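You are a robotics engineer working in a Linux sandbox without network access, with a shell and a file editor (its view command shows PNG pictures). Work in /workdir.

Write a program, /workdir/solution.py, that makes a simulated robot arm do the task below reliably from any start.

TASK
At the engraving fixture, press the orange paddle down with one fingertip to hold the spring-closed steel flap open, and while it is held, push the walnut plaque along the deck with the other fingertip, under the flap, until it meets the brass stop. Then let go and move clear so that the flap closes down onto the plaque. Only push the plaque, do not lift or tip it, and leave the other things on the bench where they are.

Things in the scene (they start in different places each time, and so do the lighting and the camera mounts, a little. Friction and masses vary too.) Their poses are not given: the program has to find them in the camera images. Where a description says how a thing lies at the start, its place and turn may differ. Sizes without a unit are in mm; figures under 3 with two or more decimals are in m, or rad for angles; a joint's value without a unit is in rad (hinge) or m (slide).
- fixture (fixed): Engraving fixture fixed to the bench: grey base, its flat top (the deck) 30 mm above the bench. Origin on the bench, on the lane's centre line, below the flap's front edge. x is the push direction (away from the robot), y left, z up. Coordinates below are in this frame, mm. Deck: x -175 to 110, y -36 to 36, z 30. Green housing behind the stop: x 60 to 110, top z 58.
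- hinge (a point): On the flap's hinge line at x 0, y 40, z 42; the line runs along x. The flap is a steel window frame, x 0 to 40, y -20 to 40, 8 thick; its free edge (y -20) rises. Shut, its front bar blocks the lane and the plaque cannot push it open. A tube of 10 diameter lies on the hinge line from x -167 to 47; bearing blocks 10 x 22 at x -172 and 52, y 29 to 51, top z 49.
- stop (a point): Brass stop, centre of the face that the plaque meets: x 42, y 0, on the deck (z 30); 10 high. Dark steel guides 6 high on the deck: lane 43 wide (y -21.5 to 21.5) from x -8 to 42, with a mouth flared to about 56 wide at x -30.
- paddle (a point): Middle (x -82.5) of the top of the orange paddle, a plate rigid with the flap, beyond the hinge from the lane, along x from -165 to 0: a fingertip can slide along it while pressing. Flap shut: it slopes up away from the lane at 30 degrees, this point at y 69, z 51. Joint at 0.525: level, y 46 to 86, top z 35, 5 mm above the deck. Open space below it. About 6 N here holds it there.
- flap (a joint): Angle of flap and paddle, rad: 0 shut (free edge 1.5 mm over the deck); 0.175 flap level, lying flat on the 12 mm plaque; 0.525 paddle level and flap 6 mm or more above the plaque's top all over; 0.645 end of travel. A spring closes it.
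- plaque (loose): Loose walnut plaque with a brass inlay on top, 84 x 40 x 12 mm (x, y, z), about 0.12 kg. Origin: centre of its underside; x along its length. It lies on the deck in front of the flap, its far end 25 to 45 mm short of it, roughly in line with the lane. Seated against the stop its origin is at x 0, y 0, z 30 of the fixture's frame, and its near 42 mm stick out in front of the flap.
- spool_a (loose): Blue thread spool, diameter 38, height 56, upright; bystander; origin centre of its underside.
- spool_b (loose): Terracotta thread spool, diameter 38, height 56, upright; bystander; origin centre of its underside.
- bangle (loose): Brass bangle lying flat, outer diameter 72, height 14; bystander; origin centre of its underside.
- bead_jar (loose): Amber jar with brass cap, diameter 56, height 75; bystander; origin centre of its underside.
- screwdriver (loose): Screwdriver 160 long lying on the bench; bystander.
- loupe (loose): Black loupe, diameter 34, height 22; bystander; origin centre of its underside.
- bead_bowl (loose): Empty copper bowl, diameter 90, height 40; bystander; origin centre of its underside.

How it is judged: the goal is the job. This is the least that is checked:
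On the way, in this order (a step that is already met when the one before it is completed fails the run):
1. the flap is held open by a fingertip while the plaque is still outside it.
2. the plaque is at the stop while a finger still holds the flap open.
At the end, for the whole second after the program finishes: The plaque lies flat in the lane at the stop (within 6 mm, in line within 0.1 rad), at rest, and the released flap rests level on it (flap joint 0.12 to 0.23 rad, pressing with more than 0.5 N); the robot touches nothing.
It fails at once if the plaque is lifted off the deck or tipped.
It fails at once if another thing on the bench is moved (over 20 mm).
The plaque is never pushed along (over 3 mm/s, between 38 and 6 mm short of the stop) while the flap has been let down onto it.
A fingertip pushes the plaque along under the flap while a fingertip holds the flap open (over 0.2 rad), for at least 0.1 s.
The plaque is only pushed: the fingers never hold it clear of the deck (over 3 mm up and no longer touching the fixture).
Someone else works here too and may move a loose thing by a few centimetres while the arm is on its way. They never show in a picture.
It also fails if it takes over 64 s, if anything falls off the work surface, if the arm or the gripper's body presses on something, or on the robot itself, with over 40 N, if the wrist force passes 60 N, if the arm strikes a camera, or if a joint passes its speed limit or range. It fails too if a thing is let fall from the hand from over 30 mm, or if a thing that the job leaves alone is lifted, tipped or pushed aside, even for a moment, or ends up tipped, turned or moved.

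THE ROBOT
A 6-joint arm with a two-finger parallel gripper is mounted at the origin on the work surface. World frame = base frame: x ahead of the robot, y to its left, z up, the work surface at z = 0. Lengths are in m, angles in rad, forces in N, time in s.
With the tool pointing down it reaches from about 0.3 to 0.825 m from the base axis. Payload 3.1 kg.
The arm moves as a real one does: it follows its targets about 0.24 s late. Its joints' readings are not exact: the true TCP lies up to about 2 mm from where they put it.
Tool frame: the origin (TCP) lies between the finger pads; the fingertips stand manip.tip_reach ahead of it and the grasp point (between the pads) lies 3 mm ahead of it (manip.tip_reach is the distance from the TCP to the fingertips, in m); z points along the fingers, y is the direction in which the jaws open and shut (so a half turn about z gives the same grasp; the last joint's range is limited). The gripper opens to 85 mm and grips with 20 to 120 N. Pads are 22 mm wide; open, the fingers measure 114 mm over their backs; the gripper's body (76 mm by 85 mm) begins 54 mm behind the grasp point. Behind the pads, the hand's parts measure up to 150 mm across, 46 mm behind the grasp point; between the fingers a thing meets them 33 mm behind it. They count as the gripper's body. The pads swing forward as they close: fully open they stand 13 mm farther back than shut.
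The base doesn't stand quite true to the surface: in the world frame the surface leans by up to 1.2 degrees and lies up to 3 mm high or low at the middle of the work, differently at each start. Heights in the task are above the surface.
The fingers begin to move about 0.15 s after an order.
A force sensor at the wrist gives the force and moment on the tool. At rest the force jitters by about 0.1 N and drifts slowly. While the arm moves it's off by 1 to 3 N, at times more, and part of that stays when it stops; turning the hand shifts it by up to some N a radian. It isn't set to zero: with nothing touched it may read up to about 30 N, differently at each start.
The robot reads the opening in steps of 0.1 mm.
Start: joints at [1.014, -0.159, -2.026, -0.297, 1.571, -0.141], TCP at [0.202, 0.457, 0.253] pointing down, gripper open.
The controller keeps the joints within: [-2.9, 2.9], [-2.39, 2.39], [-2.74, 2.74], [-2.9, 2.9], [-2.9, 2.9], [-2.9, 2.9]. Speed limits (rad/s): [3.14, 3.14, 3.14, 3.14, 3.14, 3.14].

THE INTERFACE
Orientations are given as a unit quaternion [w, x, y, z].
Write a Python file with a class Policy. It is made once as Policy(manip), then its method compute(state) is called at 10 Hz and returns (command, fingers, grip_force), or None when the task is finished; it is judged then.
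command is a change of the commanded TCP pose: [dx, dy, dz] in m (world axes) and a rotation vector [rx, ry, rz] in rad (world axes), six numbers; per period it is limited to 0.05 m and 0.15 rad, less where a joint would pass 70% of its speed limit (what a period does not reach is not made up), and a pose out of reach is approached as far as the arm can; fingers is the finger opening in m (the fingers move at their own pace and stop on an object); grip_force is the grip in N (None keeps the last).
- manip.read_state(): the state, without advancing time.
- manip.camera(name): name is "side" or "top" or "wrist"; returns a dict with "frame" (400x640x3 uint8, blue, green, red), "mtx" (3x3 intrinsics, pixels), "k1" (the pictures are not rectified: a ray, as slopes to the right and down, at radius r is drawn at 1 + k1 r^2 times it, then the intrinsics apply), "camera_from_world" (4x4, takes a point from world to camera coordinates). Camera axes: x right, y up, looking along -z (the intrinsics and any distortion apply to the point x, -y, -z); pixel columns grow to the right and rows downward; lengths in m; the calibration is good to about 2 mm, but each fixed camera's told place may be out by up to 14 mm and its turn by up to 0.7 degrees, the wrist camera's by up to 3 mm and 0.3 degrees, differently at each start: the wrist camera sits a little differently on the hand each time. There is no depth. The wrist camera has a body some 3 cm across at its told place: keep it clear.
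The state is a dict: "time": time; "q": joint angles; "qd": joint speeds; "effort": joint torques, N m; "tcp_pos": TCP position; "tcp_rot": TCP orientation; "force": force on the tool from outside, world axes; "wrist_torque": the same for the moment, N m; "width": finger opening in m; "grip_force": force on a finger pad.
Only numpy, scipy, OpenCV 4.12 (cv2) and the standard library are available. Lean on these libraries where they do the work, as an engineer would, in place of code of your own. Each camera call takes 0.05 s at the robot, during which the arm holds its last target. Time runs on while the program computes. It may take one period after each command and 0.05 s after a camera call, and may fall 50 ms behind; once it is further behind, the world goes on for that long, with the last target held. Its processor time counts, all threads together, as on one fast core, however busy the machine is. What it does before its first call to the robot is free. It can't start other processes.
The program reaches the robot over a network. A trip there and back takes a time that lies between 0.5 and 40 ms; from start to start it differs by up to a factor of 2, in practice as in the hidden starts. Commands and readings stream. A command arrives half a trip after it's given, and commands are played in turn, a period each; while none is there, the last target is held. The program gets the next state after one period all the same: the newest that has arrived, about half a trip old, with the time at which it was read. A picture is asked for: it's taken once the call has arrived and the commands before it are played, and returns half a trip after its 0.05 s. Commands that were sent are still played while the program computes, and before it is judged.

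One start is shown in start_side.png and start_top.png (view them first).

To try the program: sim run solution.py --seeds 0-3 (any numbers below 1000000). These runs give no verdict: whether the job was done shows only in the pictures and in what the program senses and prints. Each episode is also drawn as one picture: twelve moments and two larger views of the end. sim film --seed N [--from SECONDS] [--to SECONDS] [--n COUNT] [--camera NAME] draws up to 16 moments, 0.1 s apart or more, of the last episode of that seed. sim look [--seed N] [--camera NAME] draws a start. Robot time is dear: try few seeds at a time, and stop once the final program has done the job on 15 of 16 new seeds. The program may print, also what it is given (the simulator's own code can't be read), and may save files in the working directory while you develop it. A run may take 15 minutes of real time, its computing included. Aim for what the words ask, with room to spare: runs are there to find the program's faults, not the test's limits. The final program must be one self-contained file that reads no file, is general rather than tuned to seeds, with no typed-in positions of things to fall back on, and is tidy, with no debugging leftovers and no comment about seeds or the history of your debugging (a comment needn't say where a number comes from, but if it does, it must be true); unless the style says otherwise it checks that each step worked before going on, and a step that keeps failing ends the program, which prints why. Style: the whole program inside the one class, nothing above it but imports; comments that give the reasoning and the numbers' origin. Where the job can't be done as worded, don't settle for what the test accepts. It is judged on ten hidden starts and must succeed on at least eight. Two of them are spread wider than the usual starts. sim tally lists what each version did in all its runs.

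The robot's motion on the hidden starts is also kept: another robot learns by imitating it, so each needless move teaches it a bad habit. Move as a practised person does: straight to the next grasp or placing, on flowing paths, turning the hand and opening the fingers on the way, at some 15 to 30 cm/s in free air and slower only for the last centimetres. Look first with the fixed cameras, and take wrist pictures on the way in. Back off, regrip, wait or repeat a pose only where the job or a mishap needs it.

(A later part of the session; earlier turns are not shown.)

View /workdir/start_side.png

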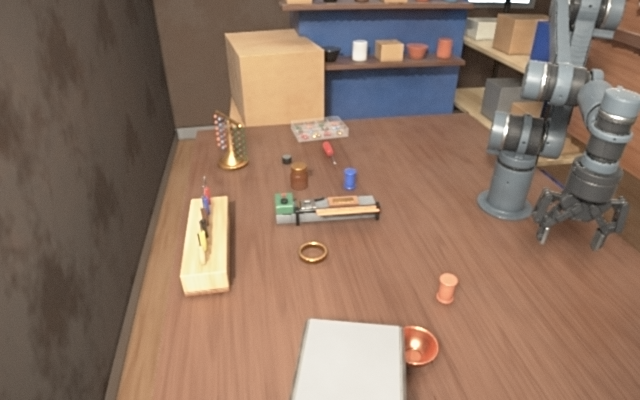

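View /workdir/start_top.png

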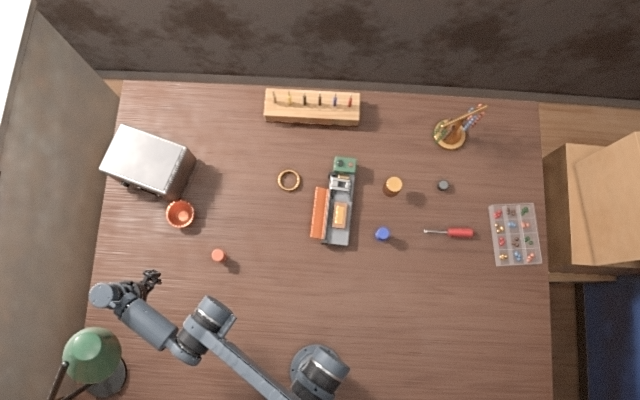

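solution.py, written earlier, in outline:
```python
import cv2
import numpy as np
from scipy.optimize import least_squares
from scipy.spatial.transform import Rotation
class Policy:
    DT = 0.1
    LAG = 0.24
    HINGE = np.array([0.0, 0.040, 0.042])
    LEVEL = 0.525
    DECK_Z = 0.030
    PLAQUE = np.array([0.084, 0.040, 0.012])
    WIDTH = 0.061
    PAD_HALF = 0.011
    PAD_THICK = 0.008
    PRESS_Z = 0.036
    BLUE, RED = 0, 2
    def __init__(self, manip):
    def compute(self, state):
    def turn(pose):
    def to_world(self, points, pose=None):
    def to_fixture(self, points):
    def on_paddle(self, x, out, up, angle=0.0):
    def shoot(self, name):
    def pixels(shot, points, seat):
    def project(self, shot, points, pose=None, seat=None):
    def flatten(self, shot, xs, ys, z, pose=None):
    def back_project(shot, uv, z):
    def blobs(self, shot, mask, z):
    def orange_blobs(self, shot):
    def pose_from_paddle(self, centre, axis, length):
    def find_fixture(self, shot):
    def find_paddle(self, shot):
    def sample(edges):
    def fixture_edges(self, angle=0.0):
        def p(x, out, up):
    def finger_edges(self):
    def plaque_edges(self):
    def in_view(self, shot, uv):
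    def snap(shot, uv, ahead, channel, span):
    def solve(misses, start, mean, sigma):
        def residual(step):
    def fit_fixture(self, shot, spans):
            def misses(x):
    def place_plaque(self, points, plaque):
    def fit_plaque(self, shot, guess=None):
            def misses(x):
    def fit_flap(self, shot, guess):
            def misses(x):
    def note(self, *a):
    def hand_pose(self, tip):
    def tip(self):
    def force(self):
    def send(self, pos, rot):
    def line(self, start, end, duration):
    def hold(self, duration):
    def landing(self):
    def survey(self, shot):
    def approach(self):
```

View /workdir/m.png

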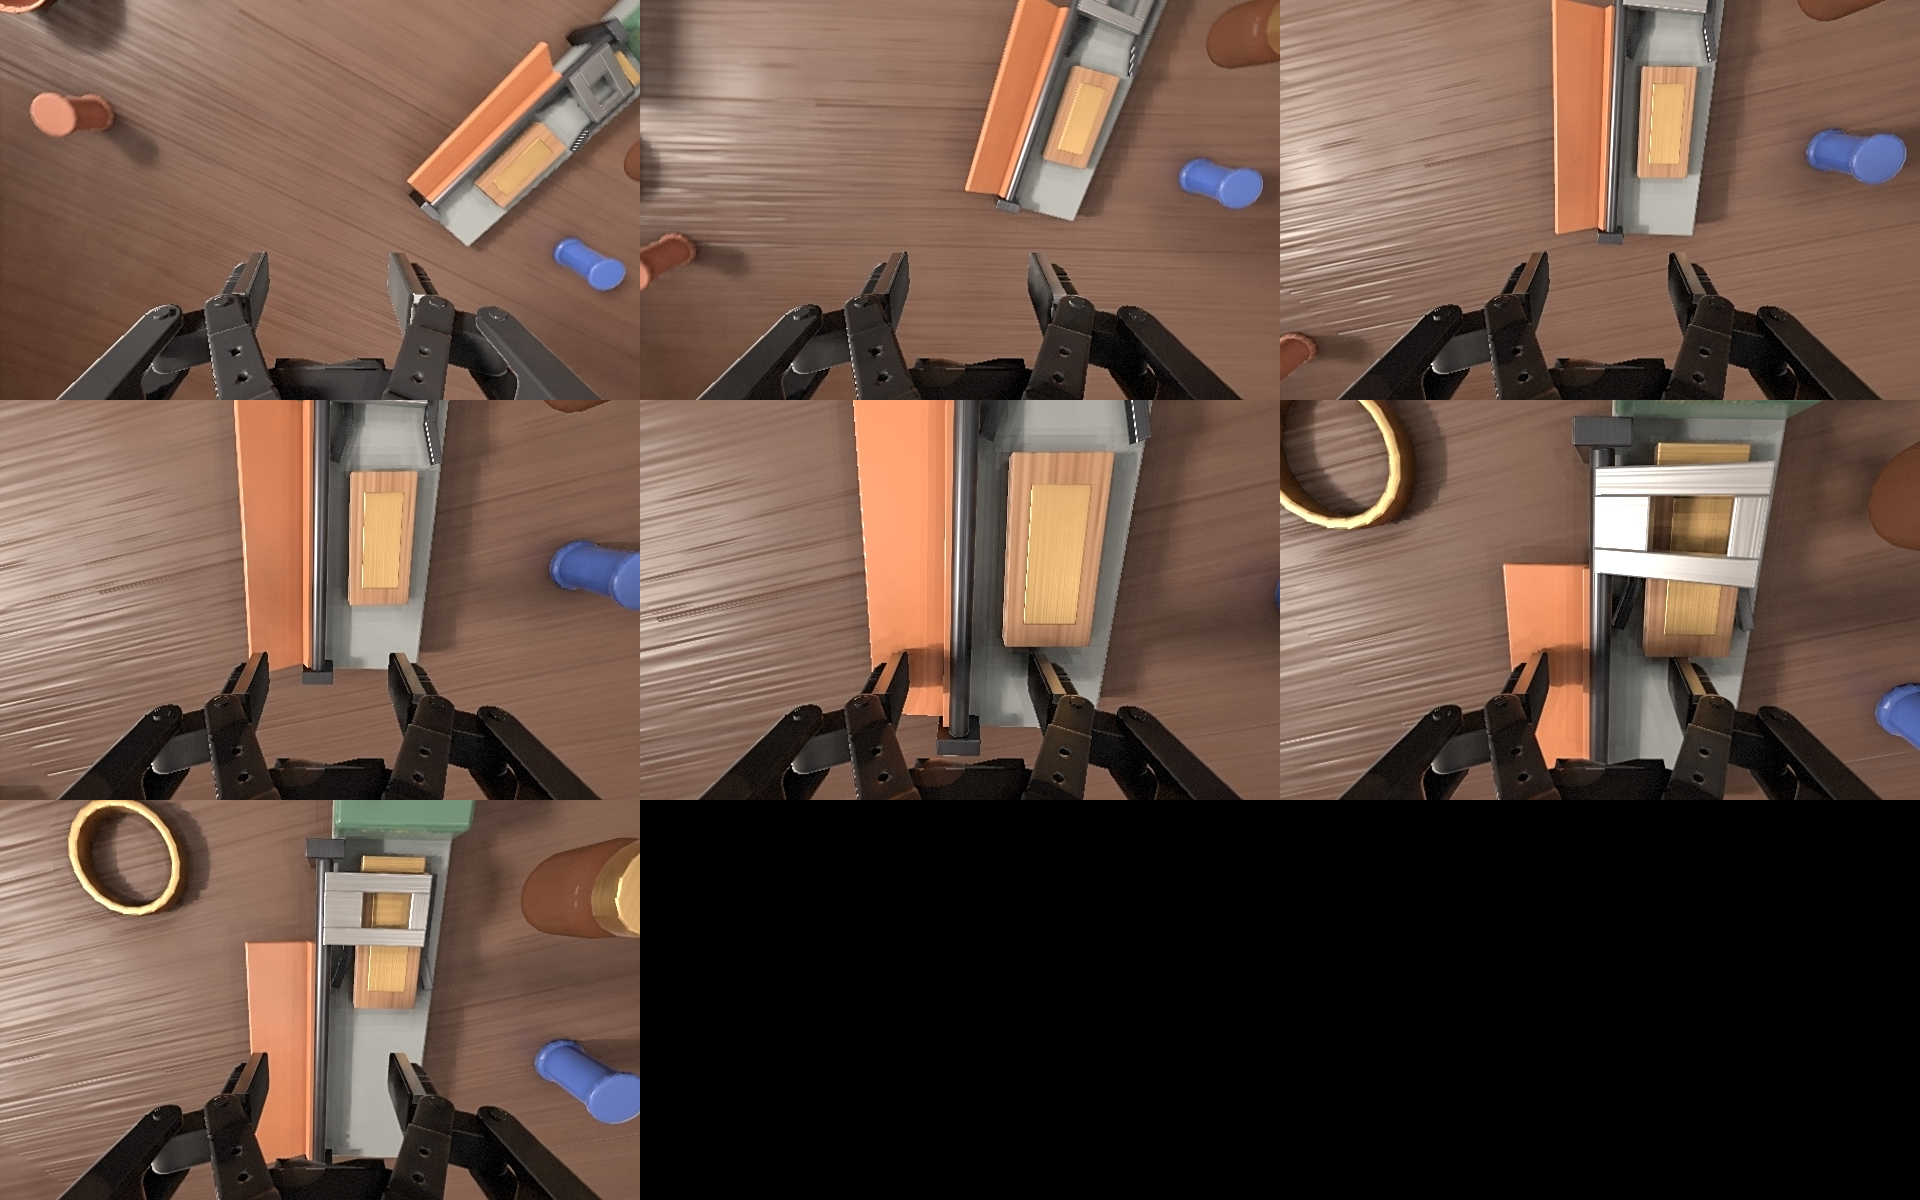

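```bash
cd /workdir; cat > dev/an.py <<'E'
import pickle,sys,numpy as np,cv2
sys.path.insert(0,'.')
from scipy.spatial.transform import Rotation as R
np.set_printoptions(suppress=True,linewidth=200,precision=1,floatmode='fixed')
from solution import Policy
class M:
    tip_reach=.022
    def camera(s,n): return s.c
for n in sys.argv[1:]:
    log,shots=pickle.load(open('dev/logs/%03d.pkl'%int(n),'rb'))
    m=M();p=Policy(m);p.note=lambda *a:None
    def H(st):
        h=np.eye(4);h[:3,:3]=R.from_quat(st['tcp_rot'],scalar_first=True).as_matrix();h[:3,3]=st['tcp_pos'];return h
    p.mount=shots[1][1]['camera_from_world']@H(shots[1][2]);print(np.linalg.inv(p.mount)[:3,3]*1e3)
    F=log[-1]['fix']
    for k,(nm,m.c,st,i) in enumerate(shots[2:]):
        sh=p.shoot('');hand=np.linalg.inv(sh['view'])@p.mount
        p.fixture=F.copy();p.seat=log[-1]['seat'].copy()
        ang=[0,0,0,0,.52,.52,.175][k];free=k in(4,5)
        pad,pa,pc=p.finger_edges();pad,pa=(q@p.mount[:3,:3].T+p.mount[:3,3] for q in (pad,pa))
        e=np.zeros(3)
        for sp in(8,4,2.5):
            S=lambda e:np.r_[e,0,0,0]
            hit,nr,g=p.snap(sh,p.pixels(sh,pad,S(e)),p.pixels(sh,pa,S(e)),pc,sp)
            e=p.solve(lambda e:((p.pixels(sh,pad,S(e))-hit)*nr).sum(1)[g],e,np.zeros(3),np.full(3,.003))
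        if k==2: E=e
        p.seat=np.r_[e if k<4 else E,0,0,0]
        x=np.r_[F,ang];mean=np.r_[F[:3],0,0,F[5],ang]
        for sp in(8,4,2.5,2.5):
            pts,ah,ch=p.fixture_edges(x[6]);uv=p.project(sh,pts,x[:6]);hit,nr,g=p.snap(sh,uv,p.project(sh,ah,x[:6]),ch,sp);g&=p.in_view(sh,uv)
            f=lambda x:((p.project(sh,p.fixture_edges(x[6])[0],x[:6])-hit)*nr).sum(1)[g]
            x=p.solve(f,x,mean,np.array([.01,.01,.01,.012,.012,.1,.2 if free else 1e-5]))
        p.fixture=x[:6];p.state=dict(tcp_pos=hand[:3,3]);t1=p.tip();c1=p.to_world([-.1,.035,.04]);p.fixture=F
        print(k,'told-read',(hand[:3,3]-st['tcp_pos'])*1e3,'e',e*1e3,'dfix',(c1-p.to_world([-.1,.035,.04]))*1e3,'rot',x[3:]*1e3,'tip',t1*1e3,p.tip()*1e3,g.sum(),'%.2f'%np.median(abs(f(x))))
E
python3 dev/an.py 0 1; python3 - <<'E'
import pickle,numpy as np
np.set_printoptions(suppress=True,linewidth=200,precision=1,floatmode='fixed')
log,_=pickle.load(open('/workdir/dev/logs/001.pkl','rb'))
for l in log[40:72]: print('%.2f'%l['st']['time'],l['st']['qd']*1e3,l['st']['effort'])
E
```

```text
[  76.3   -0.3 -120.0]
0 told-read [-5.4 12.5  2.7] e [-1.9 -1.9  0.8] dfix [-2.3 -2.2 -2.2] rot [  6.1   9.8 206.3   0.0] tip [-173.1  159.9  213.9] [-174.9  159.2  211.2] 102 0.20
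1 told-read [-4.4 10.6  6.6] e [-1.5 -2.7 -0.9] dfix [-0.8 -0.4 -0.4] rot [ 14.2   7.3 206.1   0.0] tip [-149.5   46.2  173.9] [-150.2   45.6  173.6] 121 0.08
2 told-read [-1.5  2.6  5.2] e [-1.6 -2.7 -1.0] dfix [-0.6 -0.2 -0.4] rot [ 11.7   9.9 205.2  -0.0] tip [-141.7    6.3  142.3] [-142.1    6.2  142.0] 116 0.10
3 told-read [-0.3  0.2  4.7] e [-1.6 -2.7 -0.9] dfix [-0.8 -0.1 -0.6] rot [ -0.6  10.9 204.7  -0.0] tip [-136.1   -7.0  100.3] [-136.7   -5.9   99.9] 91 0.11
4 told-read [0.0 0.0 0.1] e [-1.6 -2.7 -1.0] dfix [0.4 0.7 1.6] rot [ -0.5  16.4 205.4 577.0] tip [-134.6   -2.7   34.9] [-133.9   -1.8   36.8] 61 0.07
5 told-read [-0.0 -0.0 -0.0] e [-1.6 -2.8 -1.0] dfix [-0.4  0.9  0.8] rot [ -4.3   7.0 205.0 591.9] tip [-52.5  -0.8  34.9] [-52.7   0.1  35.7] 30 0.11
6 told-read [-0.0 -0.0 -0.1] e [-1.6 -2.6 -0.8] dfix [-0.3  0.6 -0.6] rot [ -2.2   4.9 205.0 175.0] tip [-56.7  -0.9  96.5] [-57.1   0.4  96.0] 51 0.09
[  76.3   -0.3 -119.9]
0 told-read [-7.1 11.6  3.1] e [ 1.1 -3.0 -0.8] dfix [-2.9 -2.1  0.3] rot [   7.6   -8.3 -259.9    0.0] tip [-219.5  108.4  217.6] [-219.5  108.4  217.9] 122 0.28
1 told-read [-3.0  9.0  5.9] e [ 0.9 -3.5 -2.0] dfix [-1.7 -1.4 -0.2] rot [   4.3  -16.2 -259.0   -0.0] tip [-166.3   47.4  191.0] [-167.4   48.1  190.2] 114 0.17
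2 told-read [-1.1  2.6  6.4] e [ 0.9 -3.4 -1.8] dfix [ -6.8  -2.7 -12.9] rot [  -1.8   -7.2 -259.8    0.0] tip [-138.6   11.0  160.7] [-143.4    9.3  148.1] 84 0.09
3 told-read [-0.2  0.3  4.3] e [ 0.9 -3.4 -1.7] dfix [-1.7 -0.1 -0.5] rot [   7.1   -6.3 -258.4   -0.0] tip [-135.0   -1.7  101.3] [-135.8   -1.3  101.1] 92 0.18
4 told-read [0.0 0.0 0.1] e [ 0.9 -3.3 -2.0] dfix [ 0.9 -0.1  1.1] rot [  -0.5    1.7 -257.2  599.5] tip [-138.0    0.1   34.9] [-136.9    0.6   36.7] 62 0.10
5 told-read [0.0 0.0 0.0] e [ 0.9 -3.3 -1.8] dfix [-1.9  1.6 -4.9] rot [  -0.3   -1.6 -258.1  521.1] tip [-51.5  -0.4  41.0] [-53.6   0.6  35.5] 31 0.07
6 told-read [-0.0  0.0 -0.1] e [ 0.9 -3.4 -1.7] dfix [-1.2  0.6  0.9] rot [  13.3   -3.9 -257.6  175.0] tip [-56.9   0.3  95.6] [-57.3   0.6  96.0] 50 0.09
4.53 [   0.2  133.5  -13.9 -144.3   -4.6   -1.5] [ 0.2 -6.7  4.5 -6.4  0.4 -0.5]
4.63 [ -2.1  91.1  -6.7 -96.7 -12.1  -1.7] [-1.4 -6.8  4.3 -6.3  0.3 -0.4]
4.73 [ -3.3  48.6  -4.8 -52.4  -3.8   1.6] [-3.1 -6.7  4.2 -6.2  0.4 -0.2]
4.83 [ -0.9  20.1  -1.0 -21.7  -5.9  -1.8] [-4.5 -6.5  4.1 -6.1  0.5 -0.1]
4.93 [-7.2 11.9 -2.1 -7.2 14.2  2.0] [-3.9 -6.4  4.1 -6.2  0.7 -0.0]
5.12 [-3.7  3.0 -3.2 -3.1  1.0 -0.2] [-4.3 -6.3  4.1 -6.2  0.7  0.2]
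5.22 [-0.8  6.3  1.8 -0.0  2.4  1.1] [-4.3 -6.1  5.1 -6.1  0.6  0.3]
5.32 [-8.1 16.6  3.6 -2.6  2.2  0.6] [-4.3 -5.8  9.5 -5.6  0.5  0.3]
5.42 [ -3.8  37.3  24.9   8.9   1.7 -10.4] [-4.2 -5.7 15.8 -4.3  0.4 -0.1]
5.52 [ 11.1  45.0  30.6   0.1 -12.0 -12.6] [-4.3 -5.7 20.9 -2.7  0.3 -0.4]
5.62 [-18.2  84.8 115.7  25.8  81.3   1.6] [-4.0 -4.0 22.6 -1.8  0.3 -0.4]
5.72 [  4.6  84.8 112.6  30.4  -2.6   9.0] [-6.7 -5.4 22.2 -2.0  0.4 -0.5]
5.82 [-10.6  99.0 140.4  40.5   7.9 -20.1] [-7.1 -6.0 21.8 -2.0  0.0 -0.6]
5.92 [-11.0 108.1 154.9  47.8   3.0 -17.5] [-7.1 -6.6 21.6 -2.0 -0.1 -0.6]
6.02 [-16.4 118.2 165.8  52.0  -1.3  -8.5] [-7.1 -7.1 21.6 -2.0 -0.1 -0.6]
6.12 [-16.4 117.8 174.3  56.2  -2.1 -10.3] [-7.1 -7.5 21.6 -2.0 -0.1 -0.6]
6.22 [-18.2 122.4 180.7  60.0   2.9 -27.4] [-7.0 -8.0 21.6 -2.0 -0.0 -0.6]
6.32 [-15.1 123.1 182.9  58.9  -3.0 -10.6] [-6.9 -8.4 21.6 -2.0 -0.0 -0.6]
6.42 [-23.0 121.7 185.5  60.7  -3.3 -12.3] [-5.9 -9.4 20.4 -1.8 -0.0 -0.8]
6.52 [-18.6 114.0 172.4  61.4  -1.3 -17.4] [-5.7 -9.8 20.6 -1.9 -0.0 -0.7]
6.62 [-14.7 103.7 161.9  58.8   0.1 -12.1] [ -5.7 -10.1  20.7  -1.9  -0.0  -0.8]
6.72 [-12.6  97.0 151.1  52.9  -1.0 -10.2] [ -5.6 -10.5  20.6  -1.9   0.0  -0.8]
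6.82 [-10.9  84.1 131.0  47.9  -1.3 -10.9] [ -5.5 -10.8  20.7  -1.9  -0.0  -0.8]
6.92 [ -6.6  69.0 109.2  38.8   1.1  -9.4] [ -5.5 -11.0  20.7  -1.9   0.0  -0.8]
7.02 [-7.8 50.8 94.6 45.6  1.9 -1.2] [ -5.7 -11.3  21.0  -1.9  -0.1  -0.8]
7.12 [-13.2  35.1  79.6  33.1  -0.6  -1.1] [ -5.9 -11.6  20.8  -1.9  -0.3  -0.8]
7.22 [-13.6  14.9  49.1  16.4   2.1   0.3] [ -5.8 -11.4  20.3  -1.8  -0.6  -0.7]
7.32 [-6.0  8.3 29.0 14.2 -0.9 -1.1] [ -5.9 -11.4  20.4  -1.7  -0.9  -0.7]
7.42 [-10.8  12.4  25.4   9.2  -2.0  -1.8] [ -5.8 -11.5  20.5  -1.7  -1.3  -0.6]
7.52 [-5.4 14.0 22.3 10.5 -1.6 -1.6] [ -5.8 -11.5  20.7  -1.8  -1.6  -0.5]
7.62 [-5.5 14.6 19.7  7.0 -9.9  1.2] [ -5.8 -11.5  20.6  -1.8  -1.4  -0.5]
7.72 [ 0.5  8.5 13.3 14.3 -0.2  2.6] [ -6.1 -11.0  21.7  -2.0  -1.5  -0.6]
```

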